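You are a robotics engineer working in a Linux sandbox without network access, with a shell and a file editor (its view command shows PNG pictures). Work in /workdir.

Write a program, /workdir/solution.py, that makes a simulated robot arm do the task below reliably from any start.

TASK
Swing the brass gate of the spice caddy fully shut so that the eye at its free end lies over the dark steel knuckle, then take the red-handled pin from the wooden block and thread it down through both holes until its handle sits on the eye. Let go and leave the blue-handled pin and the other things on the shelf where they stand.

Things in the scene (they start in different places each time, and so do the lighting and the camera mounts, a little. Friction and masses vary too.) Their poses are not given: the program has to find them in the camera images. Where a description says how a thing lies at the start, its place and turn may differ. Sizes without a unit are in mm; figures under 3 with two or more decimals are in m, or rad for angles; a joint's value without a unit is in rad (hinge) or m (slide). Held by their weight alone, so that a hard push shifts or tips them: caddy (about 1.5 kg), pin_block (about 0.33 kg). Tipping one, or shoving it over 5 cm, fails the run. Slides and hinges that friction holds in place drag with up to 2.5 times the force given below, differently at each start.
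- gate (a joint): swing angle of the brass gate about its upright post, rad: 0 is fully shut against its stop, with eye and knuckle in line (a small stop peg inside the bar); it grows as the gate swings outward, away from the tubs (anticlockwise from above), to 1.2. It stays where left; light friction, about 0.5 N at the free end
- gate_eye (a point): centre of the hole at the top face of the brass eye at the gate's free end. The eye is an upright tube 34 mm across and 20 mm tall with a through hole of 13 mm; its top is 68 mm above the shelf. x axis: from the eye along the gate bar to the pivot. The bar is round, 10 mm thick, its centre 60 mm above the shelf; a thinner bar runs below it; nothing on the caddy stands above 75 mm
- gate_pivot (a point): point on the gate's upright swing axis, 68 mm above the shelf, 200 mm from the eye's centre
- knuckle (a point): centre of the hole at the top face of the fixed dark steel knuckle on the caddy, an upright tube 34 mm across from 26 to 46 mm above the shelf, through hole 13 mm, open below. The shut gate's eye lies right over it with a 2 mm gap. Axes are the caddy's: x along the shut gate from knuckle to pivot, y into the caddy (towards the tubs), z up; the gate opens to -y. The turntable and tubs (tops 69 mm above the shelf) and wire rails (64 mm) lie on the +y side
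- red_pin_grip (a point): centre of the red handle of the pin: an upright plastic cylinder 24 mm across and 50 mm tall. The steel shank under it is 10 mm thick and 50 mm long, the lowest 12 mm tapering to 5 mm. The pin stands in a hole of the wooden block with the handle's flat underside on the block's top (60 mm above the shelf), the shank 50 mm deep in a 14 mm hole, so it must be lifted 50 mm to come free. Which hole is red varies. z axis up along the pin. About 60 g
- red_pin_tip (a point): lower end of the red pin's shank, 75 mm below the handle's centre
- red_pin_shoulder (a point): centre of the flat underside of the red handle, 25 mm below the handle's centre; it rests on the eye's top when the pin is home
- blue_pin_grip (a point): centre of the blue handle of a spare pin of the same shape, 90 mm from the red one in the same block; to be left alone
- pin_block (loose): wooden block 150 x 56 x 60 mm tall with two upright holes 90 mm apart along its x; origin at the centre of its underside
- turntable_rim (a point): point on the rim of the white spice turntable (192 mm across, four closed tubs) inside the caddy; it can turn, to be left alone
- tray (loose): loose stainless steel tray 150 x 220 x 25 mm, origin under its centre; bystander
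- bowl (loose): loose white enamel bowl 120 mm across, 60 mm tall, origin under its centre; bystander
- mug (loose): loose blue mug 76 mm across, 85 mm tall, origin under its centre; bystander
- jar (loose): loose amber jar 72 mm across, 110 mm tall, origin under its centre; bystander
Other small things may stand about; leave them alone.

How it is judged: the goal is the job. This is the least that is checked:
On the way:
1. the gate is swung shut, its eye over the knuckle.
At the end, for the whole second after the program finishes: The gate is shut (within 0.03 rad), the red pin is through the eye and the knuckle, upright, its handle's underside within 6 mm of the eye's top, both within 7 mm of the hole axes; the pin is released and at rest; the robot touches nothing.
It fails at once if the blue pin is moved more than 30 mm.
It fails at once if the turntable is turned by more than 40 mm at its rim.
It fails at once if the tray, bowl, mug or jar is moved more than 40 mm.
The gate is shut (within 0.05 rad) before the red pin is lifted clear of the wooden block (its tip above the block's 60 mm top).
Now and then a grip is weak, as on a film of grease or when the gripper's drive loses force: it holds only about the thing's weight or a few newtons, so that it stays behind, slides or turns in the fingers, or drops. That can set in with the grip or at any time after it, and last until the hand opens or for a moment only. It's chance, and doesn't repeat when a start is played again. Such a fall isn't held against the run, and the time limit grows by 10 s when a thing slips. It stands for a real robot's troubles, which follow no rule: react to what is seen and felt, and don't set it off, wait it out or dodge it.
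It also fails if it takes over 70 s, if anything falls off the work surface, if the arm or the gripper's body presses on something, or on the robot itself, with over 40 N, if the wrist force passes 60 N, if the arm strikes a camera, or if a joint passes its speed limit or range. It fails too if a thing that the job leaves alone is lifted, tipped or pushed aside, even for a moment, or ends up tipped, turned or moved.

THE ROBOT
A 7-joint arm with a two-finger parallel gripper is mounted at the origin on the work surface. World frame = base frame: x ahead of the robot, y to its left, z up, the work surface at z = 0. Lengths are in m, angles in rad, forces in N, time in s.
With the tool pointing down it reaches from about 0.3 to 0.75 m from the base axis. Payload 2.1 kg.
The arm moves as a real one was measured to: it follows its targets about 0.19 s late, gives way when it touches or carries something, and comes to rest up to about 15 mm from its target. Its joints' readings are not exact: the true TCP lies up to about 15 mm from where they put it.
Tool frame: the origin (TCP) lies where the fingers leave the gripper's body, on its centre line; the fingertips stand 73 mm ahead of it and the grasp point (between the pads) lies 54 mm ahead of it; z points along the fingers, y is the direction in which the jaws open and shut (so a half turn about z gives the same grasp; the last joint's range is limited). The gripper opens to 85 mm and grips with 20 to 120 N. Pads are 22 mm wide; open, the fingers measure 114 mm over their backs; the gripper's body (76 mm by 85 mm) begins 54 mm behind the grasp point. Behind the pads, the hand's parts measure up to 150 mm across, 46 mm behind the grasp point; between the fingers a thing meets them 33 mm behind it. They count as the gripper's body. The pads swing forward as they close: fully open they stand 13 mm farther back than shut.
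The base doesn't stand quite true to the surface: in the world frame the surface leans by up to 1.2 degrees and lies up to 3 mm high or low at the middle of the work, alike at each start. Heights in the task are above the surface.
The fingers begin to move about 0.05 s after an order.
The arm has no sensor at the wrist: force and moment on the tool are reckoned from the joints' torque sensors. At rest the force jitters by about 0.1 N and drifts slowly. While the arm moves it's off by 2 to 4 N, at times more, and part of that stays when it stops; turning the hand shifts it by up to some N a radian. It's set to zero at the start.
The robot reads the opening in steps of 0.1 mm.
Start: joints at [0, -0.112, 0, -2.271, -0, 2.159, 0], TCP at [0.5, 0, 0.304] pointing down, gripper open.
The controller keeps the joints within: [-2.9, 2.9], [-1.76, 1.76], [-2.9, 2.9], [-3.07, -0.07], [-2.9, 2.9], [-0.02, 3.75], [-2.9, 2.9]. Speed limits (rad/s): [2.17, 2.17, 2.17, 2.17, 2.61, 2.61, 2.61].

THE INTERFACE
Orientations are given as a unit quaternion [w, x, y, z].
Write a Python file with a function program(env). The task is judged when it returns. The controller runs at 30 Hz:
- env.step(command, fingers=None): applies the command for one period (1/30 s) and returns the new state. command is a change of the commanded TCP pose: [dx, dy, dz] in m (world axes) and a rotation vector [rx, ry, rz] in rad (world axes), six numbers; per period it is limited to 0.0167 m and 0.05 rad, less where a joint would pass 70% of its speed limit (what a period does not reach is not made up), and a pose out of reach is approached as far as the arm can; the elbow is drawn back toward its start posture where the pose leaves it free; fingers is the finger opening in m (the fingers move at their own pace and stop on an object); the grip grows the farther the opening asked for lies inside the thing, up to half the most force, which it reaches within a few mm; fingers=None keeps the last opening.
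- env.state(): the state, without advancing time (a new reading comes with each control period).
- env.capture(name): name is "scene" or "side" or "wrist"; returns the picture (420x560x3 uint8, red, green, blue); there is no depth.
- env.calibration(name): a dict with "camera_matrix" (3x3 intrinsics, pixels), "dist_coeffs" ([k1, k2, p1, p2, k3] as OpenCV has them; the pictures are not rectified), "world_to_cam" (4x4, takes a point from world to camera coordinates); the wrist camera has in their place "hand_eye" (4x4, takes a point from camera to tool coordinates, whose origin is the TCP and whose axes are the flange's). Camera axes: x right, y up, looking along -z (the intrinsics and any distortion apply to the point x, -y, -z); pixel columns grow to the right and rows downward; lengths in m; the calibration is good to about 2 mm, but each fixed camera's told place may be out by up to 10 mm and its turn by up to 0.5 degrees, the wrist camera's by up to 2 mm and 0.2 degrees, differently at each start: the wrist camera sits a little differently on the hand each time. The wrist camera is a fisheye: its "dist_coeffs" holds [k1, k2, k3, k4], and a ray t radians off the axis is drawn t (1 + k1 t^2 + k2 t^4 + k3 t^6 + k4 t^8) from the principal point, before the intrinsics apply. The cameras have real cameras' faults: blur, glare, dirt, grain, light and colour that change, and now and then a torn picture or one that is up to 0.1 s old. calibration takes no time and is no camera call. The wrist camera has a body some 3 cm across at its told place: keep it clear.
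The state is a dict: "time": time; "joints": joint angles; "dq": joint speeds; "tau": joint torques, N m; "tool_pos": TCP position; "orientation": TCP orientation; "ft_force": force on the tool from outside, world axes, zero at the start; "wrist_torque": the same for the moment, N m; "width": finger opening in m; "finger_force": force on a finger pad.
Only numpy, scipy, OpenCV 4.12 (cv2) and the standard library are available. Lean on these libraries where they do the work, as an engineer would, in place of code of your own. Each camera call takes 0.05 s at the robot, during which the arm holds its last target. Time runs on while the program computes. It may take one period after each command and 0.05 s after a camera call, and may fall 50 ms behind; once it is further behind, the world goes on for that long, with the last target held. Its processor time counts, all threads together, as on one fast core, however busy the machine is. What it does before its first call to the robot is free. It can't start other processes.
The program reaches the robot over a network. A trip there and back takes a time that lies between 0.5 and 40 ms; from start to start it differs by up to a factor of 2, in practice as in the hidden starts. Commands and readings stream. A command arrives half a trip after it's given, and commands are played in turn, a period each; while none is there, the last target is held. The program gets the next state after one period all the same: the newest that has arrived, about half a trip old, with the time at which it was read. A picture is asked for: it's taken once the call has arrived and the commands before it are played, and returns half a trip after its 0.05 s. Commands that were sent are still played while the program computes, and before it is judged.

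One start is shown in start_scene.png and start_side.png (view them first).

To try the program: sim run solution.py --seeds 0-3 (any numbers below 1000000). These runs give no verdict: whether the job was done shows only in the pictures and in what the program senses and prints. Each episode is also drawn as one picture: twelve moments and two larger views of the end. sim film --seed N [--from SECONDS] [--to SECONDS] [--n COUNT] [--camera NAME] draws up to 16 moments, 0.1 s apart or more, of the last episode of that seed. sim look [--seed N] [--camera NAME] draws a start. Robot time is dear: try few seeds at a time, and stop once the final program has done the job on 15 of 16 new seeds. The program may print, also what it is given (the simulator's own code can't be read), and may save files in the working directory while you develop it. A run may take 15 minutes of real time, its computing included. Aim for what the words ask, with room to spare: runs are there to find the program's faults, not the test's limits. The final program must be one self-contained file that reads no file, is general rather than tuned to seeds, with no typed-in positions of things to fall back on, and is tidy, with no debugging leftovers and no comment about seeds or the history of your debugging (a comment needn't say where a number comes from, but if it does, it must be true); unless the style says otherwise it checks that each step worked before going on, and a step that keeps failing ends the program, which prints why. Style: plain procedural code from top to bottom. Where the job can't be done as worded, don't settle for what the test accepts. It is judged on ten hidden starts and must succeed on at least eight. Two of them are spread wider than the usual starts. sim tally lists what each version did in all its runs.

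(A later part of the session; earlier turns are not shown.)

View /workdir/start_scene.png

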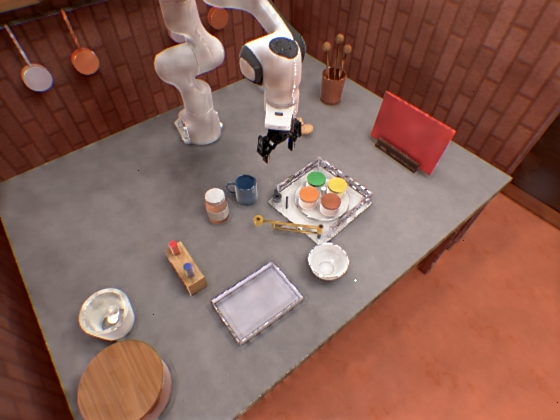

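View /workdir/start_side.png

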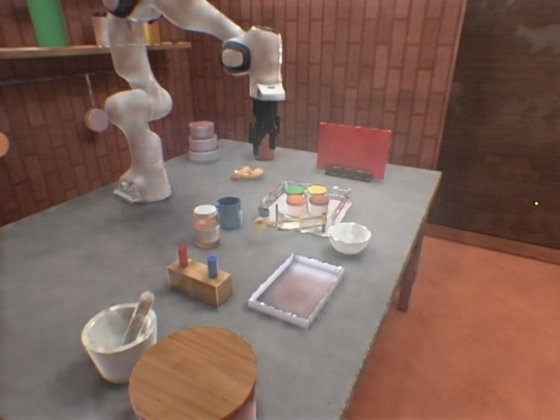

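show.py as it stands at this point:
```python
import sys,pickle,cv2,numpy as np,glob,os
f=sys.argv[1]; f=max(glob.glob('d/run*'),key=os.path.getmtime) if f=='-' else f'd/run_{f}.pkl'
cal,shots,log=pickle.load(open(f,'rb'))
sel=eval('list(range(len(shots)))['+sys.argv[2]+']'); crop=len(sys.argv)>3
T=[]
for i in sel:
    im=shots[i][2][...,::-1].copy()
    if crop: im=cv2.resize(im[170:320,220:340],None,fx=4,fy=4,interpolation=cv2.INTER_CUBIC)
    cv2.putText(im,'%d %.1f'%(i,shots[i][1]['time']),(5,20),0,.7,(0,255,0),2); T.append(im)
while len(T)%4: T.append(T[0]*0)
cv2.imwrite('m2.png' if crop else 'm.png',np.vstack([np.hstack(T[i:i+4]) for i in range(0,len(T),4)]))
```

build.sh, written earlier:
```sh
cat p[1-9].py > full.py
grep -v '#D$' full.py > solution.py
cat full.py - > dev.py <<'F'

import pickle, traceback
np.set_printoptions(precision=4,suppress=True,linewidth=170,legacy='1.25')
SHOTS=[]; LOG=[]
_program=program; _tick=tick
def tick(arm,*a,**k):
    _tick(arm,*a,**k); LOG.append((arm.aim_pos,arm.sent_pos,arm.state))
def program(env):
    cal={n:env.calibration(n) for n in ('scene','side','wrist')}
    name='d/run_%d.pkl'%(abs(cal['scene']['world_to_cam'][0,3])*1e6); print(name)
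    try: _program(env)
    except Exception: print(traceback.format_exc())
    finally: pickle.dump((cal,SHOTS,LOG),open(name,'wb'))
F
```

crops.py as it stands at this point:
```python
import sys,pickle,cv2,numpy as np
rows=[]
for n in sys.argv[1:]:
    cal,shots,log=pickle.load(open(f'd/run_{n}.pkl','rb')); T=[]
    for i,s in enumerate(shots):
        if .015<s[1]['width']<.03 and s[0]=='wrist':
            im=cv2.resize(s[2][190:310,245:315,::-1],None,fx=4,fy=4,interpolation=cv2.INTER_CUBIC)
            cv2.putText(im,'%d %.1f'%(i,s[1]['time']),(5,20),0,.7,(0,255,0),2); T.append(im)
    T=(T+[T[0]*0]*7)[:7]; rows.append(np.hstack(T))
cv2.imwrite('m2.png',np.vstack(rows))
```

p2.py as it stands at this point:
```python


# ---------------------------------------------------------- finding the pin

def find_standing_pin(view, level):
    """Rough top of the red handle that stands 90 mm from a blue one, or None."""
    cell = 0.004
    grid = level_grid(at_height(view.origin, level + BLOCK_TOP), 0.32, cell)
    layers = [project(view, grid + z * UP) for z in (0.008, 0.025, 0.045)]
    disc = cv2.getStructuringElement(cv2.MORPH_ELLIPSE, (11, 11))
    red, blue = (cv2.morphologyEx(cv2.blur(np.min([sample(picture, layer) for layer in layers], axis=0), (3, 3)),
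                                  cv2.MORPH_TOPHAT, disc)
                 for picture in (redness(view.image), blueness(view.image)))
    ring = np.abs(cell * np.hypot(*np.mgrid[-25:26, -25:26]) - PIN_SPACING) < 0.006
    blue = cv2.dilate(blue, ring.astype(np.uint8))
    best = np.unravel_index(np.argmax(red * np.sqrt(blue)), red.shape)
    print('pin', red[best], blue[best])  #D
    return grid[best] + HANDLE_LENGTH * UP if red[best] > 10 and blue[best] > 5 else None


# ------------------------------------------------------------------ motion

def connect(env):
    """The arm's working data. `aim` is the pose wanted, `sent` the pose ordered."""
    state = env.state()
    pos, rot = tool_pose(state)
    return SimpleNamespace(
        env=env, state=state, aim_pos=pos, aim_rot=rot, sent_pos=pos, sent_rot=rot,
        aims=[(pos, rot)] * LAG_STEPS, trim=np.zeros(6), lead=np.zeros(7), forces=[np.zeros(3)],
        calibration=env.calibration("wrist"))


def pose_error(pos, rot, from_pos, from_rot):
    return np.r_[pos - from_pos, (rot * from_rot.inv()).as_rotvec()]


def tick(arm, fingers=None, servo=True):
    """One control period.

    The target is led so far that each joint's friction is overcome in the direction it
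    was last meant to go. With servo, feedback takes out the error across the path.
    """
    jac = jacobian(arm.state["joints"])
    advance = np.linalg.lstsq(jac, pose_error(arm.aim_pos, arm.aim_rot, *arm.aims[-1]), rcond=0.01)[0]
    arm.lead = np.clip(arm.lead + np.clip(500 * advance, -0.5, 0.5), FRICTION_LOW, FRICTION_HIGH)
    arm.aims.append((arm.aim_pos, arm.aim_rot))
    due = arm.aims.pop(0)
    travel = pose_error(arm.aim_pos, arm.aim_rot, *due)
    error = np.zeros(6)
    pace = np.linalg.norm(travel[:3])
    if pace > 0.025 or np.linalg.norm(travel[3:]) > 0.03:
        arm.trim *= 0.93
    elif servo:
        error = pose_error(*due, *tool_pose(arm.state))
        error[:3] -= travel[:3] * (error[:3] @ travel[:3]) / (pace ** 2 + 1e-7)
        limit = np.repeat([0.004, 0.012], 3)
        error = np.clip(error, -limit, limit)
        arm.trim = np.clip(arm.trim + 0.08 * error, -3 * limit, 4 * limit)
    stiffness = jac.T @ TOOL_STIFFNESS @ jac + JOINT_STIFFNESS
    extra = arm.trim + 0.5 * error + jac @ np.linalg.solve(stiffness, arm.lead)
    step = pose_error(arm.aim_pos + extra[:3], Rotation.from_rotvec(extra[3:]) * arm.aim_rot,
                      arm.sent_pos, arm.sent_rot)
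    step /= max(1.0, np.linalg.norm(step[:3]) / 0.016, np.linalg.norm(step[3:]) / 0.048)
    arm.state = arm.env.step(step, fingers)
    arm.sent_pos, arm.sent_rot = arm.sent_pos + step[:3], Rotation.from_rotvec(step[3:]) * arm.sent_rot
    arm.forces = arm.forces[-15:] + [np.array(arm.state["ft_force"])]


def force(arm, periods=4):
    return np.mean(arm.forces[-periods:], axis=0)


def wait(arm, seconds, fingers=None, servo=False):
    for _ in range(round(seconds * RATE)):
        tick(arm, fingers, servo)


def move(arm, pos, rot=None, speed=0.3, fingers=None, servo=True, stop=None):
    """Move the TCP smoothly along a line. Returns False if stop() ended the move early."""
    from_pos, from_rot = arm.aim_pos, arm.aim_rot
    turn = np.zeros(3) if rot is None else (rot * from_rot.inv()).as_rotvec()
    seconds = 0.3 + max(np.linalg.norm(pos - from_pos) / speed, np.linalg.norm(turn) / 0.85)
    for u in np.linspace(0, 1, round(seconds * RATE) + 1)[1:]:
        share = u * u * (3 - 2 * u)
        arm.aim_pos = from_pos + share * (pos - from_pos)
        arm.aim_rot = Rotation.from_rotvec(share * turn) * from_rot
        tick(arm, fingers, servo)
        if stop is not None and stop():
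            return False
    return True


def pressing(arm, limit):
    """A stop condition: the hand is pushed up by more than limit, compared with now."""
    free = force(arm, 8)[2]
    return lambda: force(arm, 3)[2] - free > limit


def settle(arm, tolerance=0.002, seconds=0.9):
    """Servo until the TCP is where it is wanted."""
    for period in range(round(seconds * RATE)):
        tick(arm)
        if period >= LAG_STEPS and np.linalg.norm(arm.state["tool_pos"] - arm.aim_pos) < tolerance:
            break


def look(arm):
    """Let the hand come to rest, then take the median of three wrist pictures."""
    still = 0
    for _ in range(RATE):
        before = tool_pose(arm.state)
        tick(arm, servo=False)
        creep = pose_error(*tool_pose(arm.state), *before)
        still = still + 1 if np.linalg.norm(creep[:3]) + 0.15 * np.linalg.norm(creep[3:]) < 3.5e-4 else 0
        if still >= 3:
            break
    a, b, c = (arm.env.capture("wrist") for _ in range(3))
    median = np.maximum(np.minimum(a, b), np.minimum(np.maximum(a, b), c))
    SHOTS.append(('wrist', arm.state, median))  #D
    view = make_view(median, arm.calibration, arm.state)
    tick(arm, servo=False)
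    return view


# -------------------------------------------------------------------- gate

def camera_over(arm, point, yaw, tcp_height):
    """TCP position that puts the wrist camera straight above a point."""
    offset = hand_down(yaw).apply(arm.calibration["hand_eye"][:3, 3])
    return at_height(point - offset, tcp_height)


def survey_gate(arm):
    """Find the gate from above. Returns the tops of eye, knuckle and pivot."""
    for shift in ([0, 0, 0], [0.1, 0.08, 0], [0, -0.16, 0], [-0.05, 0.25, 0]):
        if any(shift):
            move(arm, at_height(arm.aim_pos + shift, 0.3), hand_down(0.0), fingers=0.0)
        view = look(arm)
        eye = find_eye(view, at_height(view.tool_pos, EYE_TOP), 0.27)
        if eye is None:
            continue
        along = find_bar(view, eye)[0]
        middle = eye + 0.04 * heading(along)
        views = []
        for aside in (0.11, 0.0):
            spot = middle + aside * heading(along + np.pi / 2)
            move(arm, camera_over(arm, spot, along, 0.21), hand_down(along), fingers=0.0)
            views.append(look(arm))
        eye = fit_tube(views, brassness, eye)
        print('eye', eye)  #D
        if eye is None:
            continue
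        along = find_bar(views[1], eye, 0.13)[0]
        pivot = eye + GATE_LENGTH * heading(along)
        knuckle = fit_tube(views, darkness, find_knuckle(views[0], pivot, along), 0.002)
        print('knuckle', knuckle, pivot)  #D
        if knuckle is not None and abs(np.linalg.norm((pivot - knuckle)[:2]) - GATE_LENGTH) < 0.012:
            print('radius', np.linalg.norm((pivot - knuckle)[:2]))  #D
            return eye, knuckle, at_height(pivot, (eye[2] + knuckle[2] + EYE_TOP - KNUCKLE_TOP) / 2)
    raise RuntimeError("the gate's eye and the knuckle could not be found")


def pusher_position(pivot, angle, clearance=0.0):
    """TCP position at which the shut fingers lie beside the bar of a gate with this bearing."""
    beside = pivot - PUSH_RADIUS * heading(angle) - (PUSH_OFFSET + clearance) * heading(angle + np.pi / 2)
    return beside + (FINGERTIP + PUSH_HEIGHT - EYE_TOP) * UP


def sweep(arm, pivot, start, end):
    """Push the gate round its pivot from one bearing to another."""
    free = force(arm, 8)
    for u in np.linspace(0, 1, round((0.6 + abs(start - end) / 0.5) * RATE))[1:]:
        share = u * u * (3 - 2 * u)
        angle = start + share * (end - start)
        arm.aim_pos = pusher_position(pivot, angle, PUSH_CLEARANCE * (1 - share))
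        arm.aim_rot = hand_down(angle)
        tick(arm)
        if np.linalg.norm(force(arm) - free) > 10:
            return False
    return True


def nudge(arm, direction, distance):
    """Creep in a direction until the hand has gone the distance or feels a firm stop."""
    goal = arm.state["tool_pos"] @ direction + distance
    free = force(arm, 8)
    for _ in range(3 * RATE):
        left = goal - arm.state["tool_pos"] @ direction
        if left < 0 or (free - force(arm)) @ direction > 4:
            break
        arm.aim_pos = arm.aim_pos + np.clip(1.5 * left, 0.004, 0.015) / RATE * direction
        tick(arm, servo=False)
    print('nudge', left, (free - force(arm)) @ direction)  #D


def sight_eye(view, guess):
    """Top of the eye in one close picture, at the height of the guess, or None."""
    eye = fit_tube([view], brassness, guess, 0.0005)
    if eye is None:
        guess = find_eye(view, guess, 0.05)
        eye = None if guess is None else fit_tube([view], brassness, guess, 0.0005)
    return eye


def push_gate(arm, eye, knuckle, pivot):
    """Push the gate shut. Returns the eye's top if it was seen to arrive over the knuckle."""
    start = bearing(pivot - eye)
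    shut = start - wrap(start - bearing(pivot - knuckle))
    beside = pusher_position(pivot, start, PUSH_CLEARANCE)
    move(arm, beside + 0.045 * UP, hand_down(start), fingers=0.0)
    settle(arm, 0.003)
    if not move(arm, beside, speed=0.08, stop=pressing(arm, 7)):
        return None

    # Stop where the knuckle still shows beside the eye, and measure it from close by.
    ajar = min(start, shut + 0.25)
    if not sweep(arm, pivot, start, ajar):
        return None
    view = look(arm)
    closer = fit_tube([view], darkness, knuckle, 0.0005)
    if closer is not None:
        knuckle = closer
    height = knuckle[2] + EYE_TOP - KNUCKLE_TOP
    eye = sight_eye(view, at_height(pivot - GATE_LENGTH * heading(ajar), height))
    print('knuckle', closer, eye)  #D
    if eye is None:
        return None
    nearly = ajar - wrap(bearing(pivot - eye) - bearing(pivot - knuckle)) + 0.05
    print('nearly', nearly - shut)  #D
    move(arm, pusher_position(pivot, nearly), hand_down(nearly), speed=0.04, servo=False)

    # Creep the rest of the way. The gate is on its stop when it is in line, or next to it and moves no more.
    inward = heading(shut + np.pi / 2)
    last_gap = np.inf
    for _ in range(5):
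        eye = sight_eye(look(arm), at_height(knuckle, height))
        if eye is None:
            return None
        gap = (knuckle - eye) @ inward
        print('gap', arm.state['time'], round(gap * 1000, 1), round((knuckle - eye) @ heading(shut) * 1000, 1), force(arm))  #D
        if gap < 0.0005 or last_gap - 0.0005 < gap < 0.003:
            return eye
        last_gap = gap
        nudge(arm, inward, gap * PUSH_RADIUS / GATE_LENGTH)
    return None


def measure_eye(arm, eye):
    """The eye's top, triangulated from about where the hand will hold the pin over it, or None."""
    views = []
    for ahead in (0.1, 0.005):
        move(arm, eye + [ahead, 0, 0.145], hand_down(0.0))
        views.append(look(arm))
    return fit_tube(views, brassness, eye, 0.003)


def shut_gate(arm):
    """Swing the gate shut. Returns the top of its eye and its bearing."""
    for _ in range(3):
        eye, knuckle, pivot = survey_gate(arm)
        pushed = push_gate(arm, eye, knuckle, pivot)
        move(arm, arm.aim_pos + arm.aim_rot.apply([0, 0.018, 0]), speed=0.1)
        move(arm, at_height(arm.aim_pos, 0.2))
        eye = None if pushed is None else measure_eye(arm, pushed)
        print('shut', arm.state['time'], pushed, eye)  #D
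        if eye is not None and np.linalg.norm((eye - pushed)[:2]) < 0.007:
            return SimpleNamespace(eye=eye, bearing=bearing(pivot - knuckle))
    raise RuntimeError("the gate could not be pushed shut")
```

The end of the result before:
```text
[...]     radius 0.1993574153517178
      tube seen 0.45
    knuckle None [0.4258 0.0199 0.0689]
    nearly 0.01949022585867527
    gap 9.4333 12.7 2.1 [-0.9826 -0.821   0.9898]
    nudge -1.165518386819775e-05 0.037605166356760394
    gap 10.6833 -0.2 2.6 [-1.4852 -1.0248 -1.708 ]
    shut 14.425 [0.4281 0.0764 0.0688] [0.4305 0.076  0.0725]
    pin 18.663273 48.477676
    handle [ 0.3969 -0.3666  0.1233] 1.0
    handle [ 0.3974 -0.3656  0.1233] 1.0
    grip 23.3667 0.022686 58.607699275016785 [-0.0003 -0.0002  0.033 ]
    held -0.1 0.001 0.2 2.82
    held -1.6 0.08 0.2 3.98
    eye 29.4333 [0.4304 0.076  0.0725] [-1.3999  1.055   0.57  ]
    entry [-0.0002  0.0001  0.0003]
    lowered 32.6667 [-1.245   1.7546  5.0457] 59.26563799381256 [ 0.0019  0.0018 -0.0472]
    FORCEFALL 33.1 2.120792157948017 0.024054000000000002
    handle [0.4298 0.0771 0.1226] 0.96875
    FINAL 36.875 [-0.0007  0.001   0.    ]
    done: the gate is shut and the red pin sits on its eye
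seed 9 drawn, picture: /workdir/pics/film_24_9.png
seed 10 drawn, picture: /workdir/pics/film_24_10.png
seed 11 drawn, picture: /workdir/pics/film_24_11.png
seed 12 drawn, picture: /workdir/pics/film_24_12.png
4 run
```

```bash
cd /workdir; cat > droptail.txt <<'E'
_tick2=tick; DROP={'n':0}
def tick(arm,fingers=None,servo=True):
    p=arm.state['tool_pos']; y=YDROP
    if DROP['n']==0 and gripping(arm) and arm.state['finger_force']>30 and p[2]>.24 and p[1]>y and arm.state['time']>18:
        DROP['n']=1; print('TEST DROP',arm.state['time'],p)
    if 0<DROP['n']<10:
        fingers=.027 if DROP['n']<9 else 0.; DROP['n']+=1
    _tick2(arm,fingers,servo)
E
sed -i 's/for z in (0.008, 0.025, 0.045)/for z in (0.03, 0.04, 0.05)/' p2.py; sh build.sh
(cat dev.py; sed 's/YDROP/-.25/' droptail.txt) > drop.py; sim run drop.py --seeds 12-14 | sed -n '/^seed/,/run_/p;/TEST/,/^seed/p'
cat > t8.py <<'E'
from dev import *
for n,k in ((356935,[0.4306,0.0757,0.0466]),(368230,[0.4948,0.0684,0.0506]),(347725,[0.5217,0.0915,0.0461]),(370652,[0.4763,0.0712,0.0449])):
    cal,shots,log=pickle.load(open(f'd/run_{n}.pkl','rb')); V=[make_view(s[2],cal[s[0]],s[1]) for s in shots]
    for W,sl in ((V[1:3],.002),(V[3:4],.0005)): print([fit_cylinder(W,darkness,np.array(k),.017,l,sl)[::2] for l in (.02,0)])
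E
python t8.py
```

```text
seed 12: ran (67.01 s, 0.12 s of it while the program computed)
  peaks (forces smoothed over 0.04 s; joint_speed as a share of its limit): {'wrist_N': 6.3, 'joint_speed': 0.53}
  printed:
    d/run_356935.pkl
    TEST DROP 27.0583 [ 0.4123 -0.2425  0.2716]
    FORCEFALL 27.1583 2.732936851680279 0.024054000000000002
    handle [0.4214 0.0738 0.1176] 0.0625
    FINAL 32.5333 None
    pin 38.335663 3.9524484
    fallen? 41.216724 [ 0.6739 -0.1399  0.0175] [-0.1981 -0.9802  0.0067] 0.9571428571428572
    fallen 37.8167 [ 0.6695 -0.1378  0.0203] [-0.1955 -0.9794 -0.0495] 0.9583333333333334 [(10.65996, 198.64113), (7.492517, 115.46874)]
    closer [ 0.6791 -0.0837  0.0232] [0.1947 0.9799 0.0435] 0.9166666666666666
    down [ 0.0009 -0.0004 -0.0009] [ 0.3363  1.3633 -0.3335]
    grip 44.1333 0.021888 60.37957191467285 [-0.0171  0.0031  0.055 ]
    leaning eye [0.4328 0.0992 0.0717] [0.4304 0.0763 0.0726] 0.4224137931034483
    held -0.8 0.03 -0.1 3.1
    eye 54.8583 None [-0.9807 -0.6761  1.4305]
    entry [-0.0012  0.0004  0.0008]
    entry [-0.0012  0.0004  0.0003]
    lowered 58.925 [-4.0427  0.5012  6.1301] 60.37078320980072 [ 0.0002  0.0018 -0.0513]
    FORCEFALL 59.3583 17.70429700613022 0.023370000000000002
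    handle [0.4297 0.0783 0.1241] 0.96875
    FINAL 65.6333 [-0.0007  0.0021  0.0015]
    done: the gate is shut and the red pin sits on its eye
seed 13: ran (69.4 s, 0.21 s of it while the program computed)
seed 13: ran (69.4 s, 0.21 s of it while the program computed)
  peaks (forces smoothed over 0.04 s; joint_speed as a share of its limit): {'wrist_N': 9.01, 'joint_speed': 0.69}
  printed:
    d/run_358177.pkl
    TEST DROP 28.0167 [ 0.493  -0.2441  0.2731]
    FORCEFALL 28.1167 0.0 0.02508
    handle [0.5562 0.0744 0.1361] 0.16666666666666666
    FINAL 33.4083 None
    pin 112.18008 19.32404
    handle [ 0.5145 -0.0782  0.0346] 0.5833333333333334
    fallen? 83.64073 [ 0.5118 -0.1199  0.0194] [-0.1287 -0.9917  0.0031] 1.0
    fallen 40.4667 [ 0.5123 -0.1174  0.0172] [-0.0971 -0.9942 -0.0461] 0.9722222222222222 [(15.157365, 377.2708), (8.949606, 277.31583)]
    closer [ 0.5168 -0.0641  0.0199] [0.0973 0.9944 0.0404] 1.0
    down [ 0.0007  0.0002 -0.0016] [5.6783 5.0698 0.4662]
    grip 46.7 0.021888 60.449092173948884 [-0.0171  0.0037  0.0546]
    leaning eye [0.5373 0.044  0.0689] [0.5276 0.0484 0.0744] 0.29310344827586204
    held 0.6 0.053 -0.7 4.12
    eye 57.4 None [4.4107 2.7935 2.7116]
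    entry [-0.0009 -0.0009  0.0002]
    lowered 61.2667 [0.9286 3.629  8.0248] 60.441439747810364 [-0.0004  0.0017 -0.0516]
    FORCEFALL 61.7 0.8762582112103701 0.024396
    handle [0.5267 0.0502 0.1257] 1.0
    FINAL 68.0333 [-0.001   0.0018  0.0013]
    done: the gate is shut and the red pin sits on its eye
seed 14: stopped at 70.00 s: out of time (70.0 s, 0.06 s of it while the program computed)
seed 14: stopped at 70.00 s: out of time (70.0 s, 0.06 s of it while the program computed)
  peaks (forces smoothed over 0.04 s; joint_speed as a share of its limit): {'wrist_N': 14.29, 'joint_speed': 0.6}
  printed:
    d/run_355922.pkl
    TEST DROP 34.7917 [ 0.5676 -0.2488  0.2727]
    FORCEFALL 34.8917 0.0 0.025992
    handle [ 0.5162 -0.0404  0.1421] 0.25
    FINAL 39.8167 None
    pin 56.29117 30.852798
    handle [ 0.5826 -0.0365  0.0444] 0.5520833333333334
    fallen? 44.500065 [ 0.5869 -0.0492  0.0185] [ 0.0242 -0.9997  0.0017] 0.6388888888888888
    fallen 46.9 [ 0.5849 -0.049   0.0272] [-0.0127 -0.9994  0.0324] 0.7638888888888888 [(34.86587, 233.34337), (16.356647, 167.43047)]
    pin 55.83871 32.425156
    handle [ 0.5812 -0.0352  0.0454] 0.53125
    fallen? 41.992527 [ 0.586  -0.0498  0.0185] [-0.0503 -0.9987  0.0025] 0.7916666666666666
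    fallen 61.2917 [ 0.5848 -0.049   0.0272] [-0.018  -0.9995  0.0251] 0.8263888888888888 [(42.023037, 277.15906), (14.927884, 151.11229)]
    pin 53.460712 32.65712
seed 12 drawn, picture: /workdir/pics/film_27_12.png
seed 12 drawn, picture: /workdir/pics/film_27_12.png
seed 13 drawn, picture: /workdir/pics/film_27_13.png
seed 14 drawn, picture: /workdir/pics/film_27_14.png
3 run
[(array([0.4306, 0.076 , 0.0447]), 0.6415094339622641), (array([0.4307, 0.076 , 0.0447]), 0.7291666666666666)]
[(array([0.4294, 0.0838, 0.0466]), 0.4482758620689655), (array([0.4288, 0.0778, 0.0466]), 0.7083333333333334)]
[(array([0.4943, 0.0693, 0.0477]), 0.7413793103448276), (array([0.4951, 0.0695, 0.048 ]), 0.6041666666666666)]
[(array([0.4936, 0.0699, 0.0505]), 0.5344827586206896), (array([0.4934, 0.0694, 0.0506]), 0.6458333333333334)]
[(array([0.5216, 0.092 , 0.0438]), 0.7264150943396226), (array([0.522 , 0.0924, 0.0442]), 0.65625)]
[(array([0.5199, 0.093 , 0.046 ]), 0.603448275862069), (array([0.5197, 0.0926, 0.0461]), 0.7083333333333334)]
[(array([0.4762, 0.0715, 0.0435]), 0.6982758620689655), (array([0.4763, 0.0715, 0.0433]), 0.6458333333333334)]
[(array([0.4752, 0.0741, 0.0449]), 0.5689655172413793), (array([0.475 , 0.0737, 0.0449]), 0.6666666666666666)]
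```

```bash
cd /workdir; python show.py 356935 -8:; cp m.png m3.png; python show.py 355922 :20
```

View /workdir/m3.png

View /workdir/m.png

View /workdir/pics/film_27_13.png

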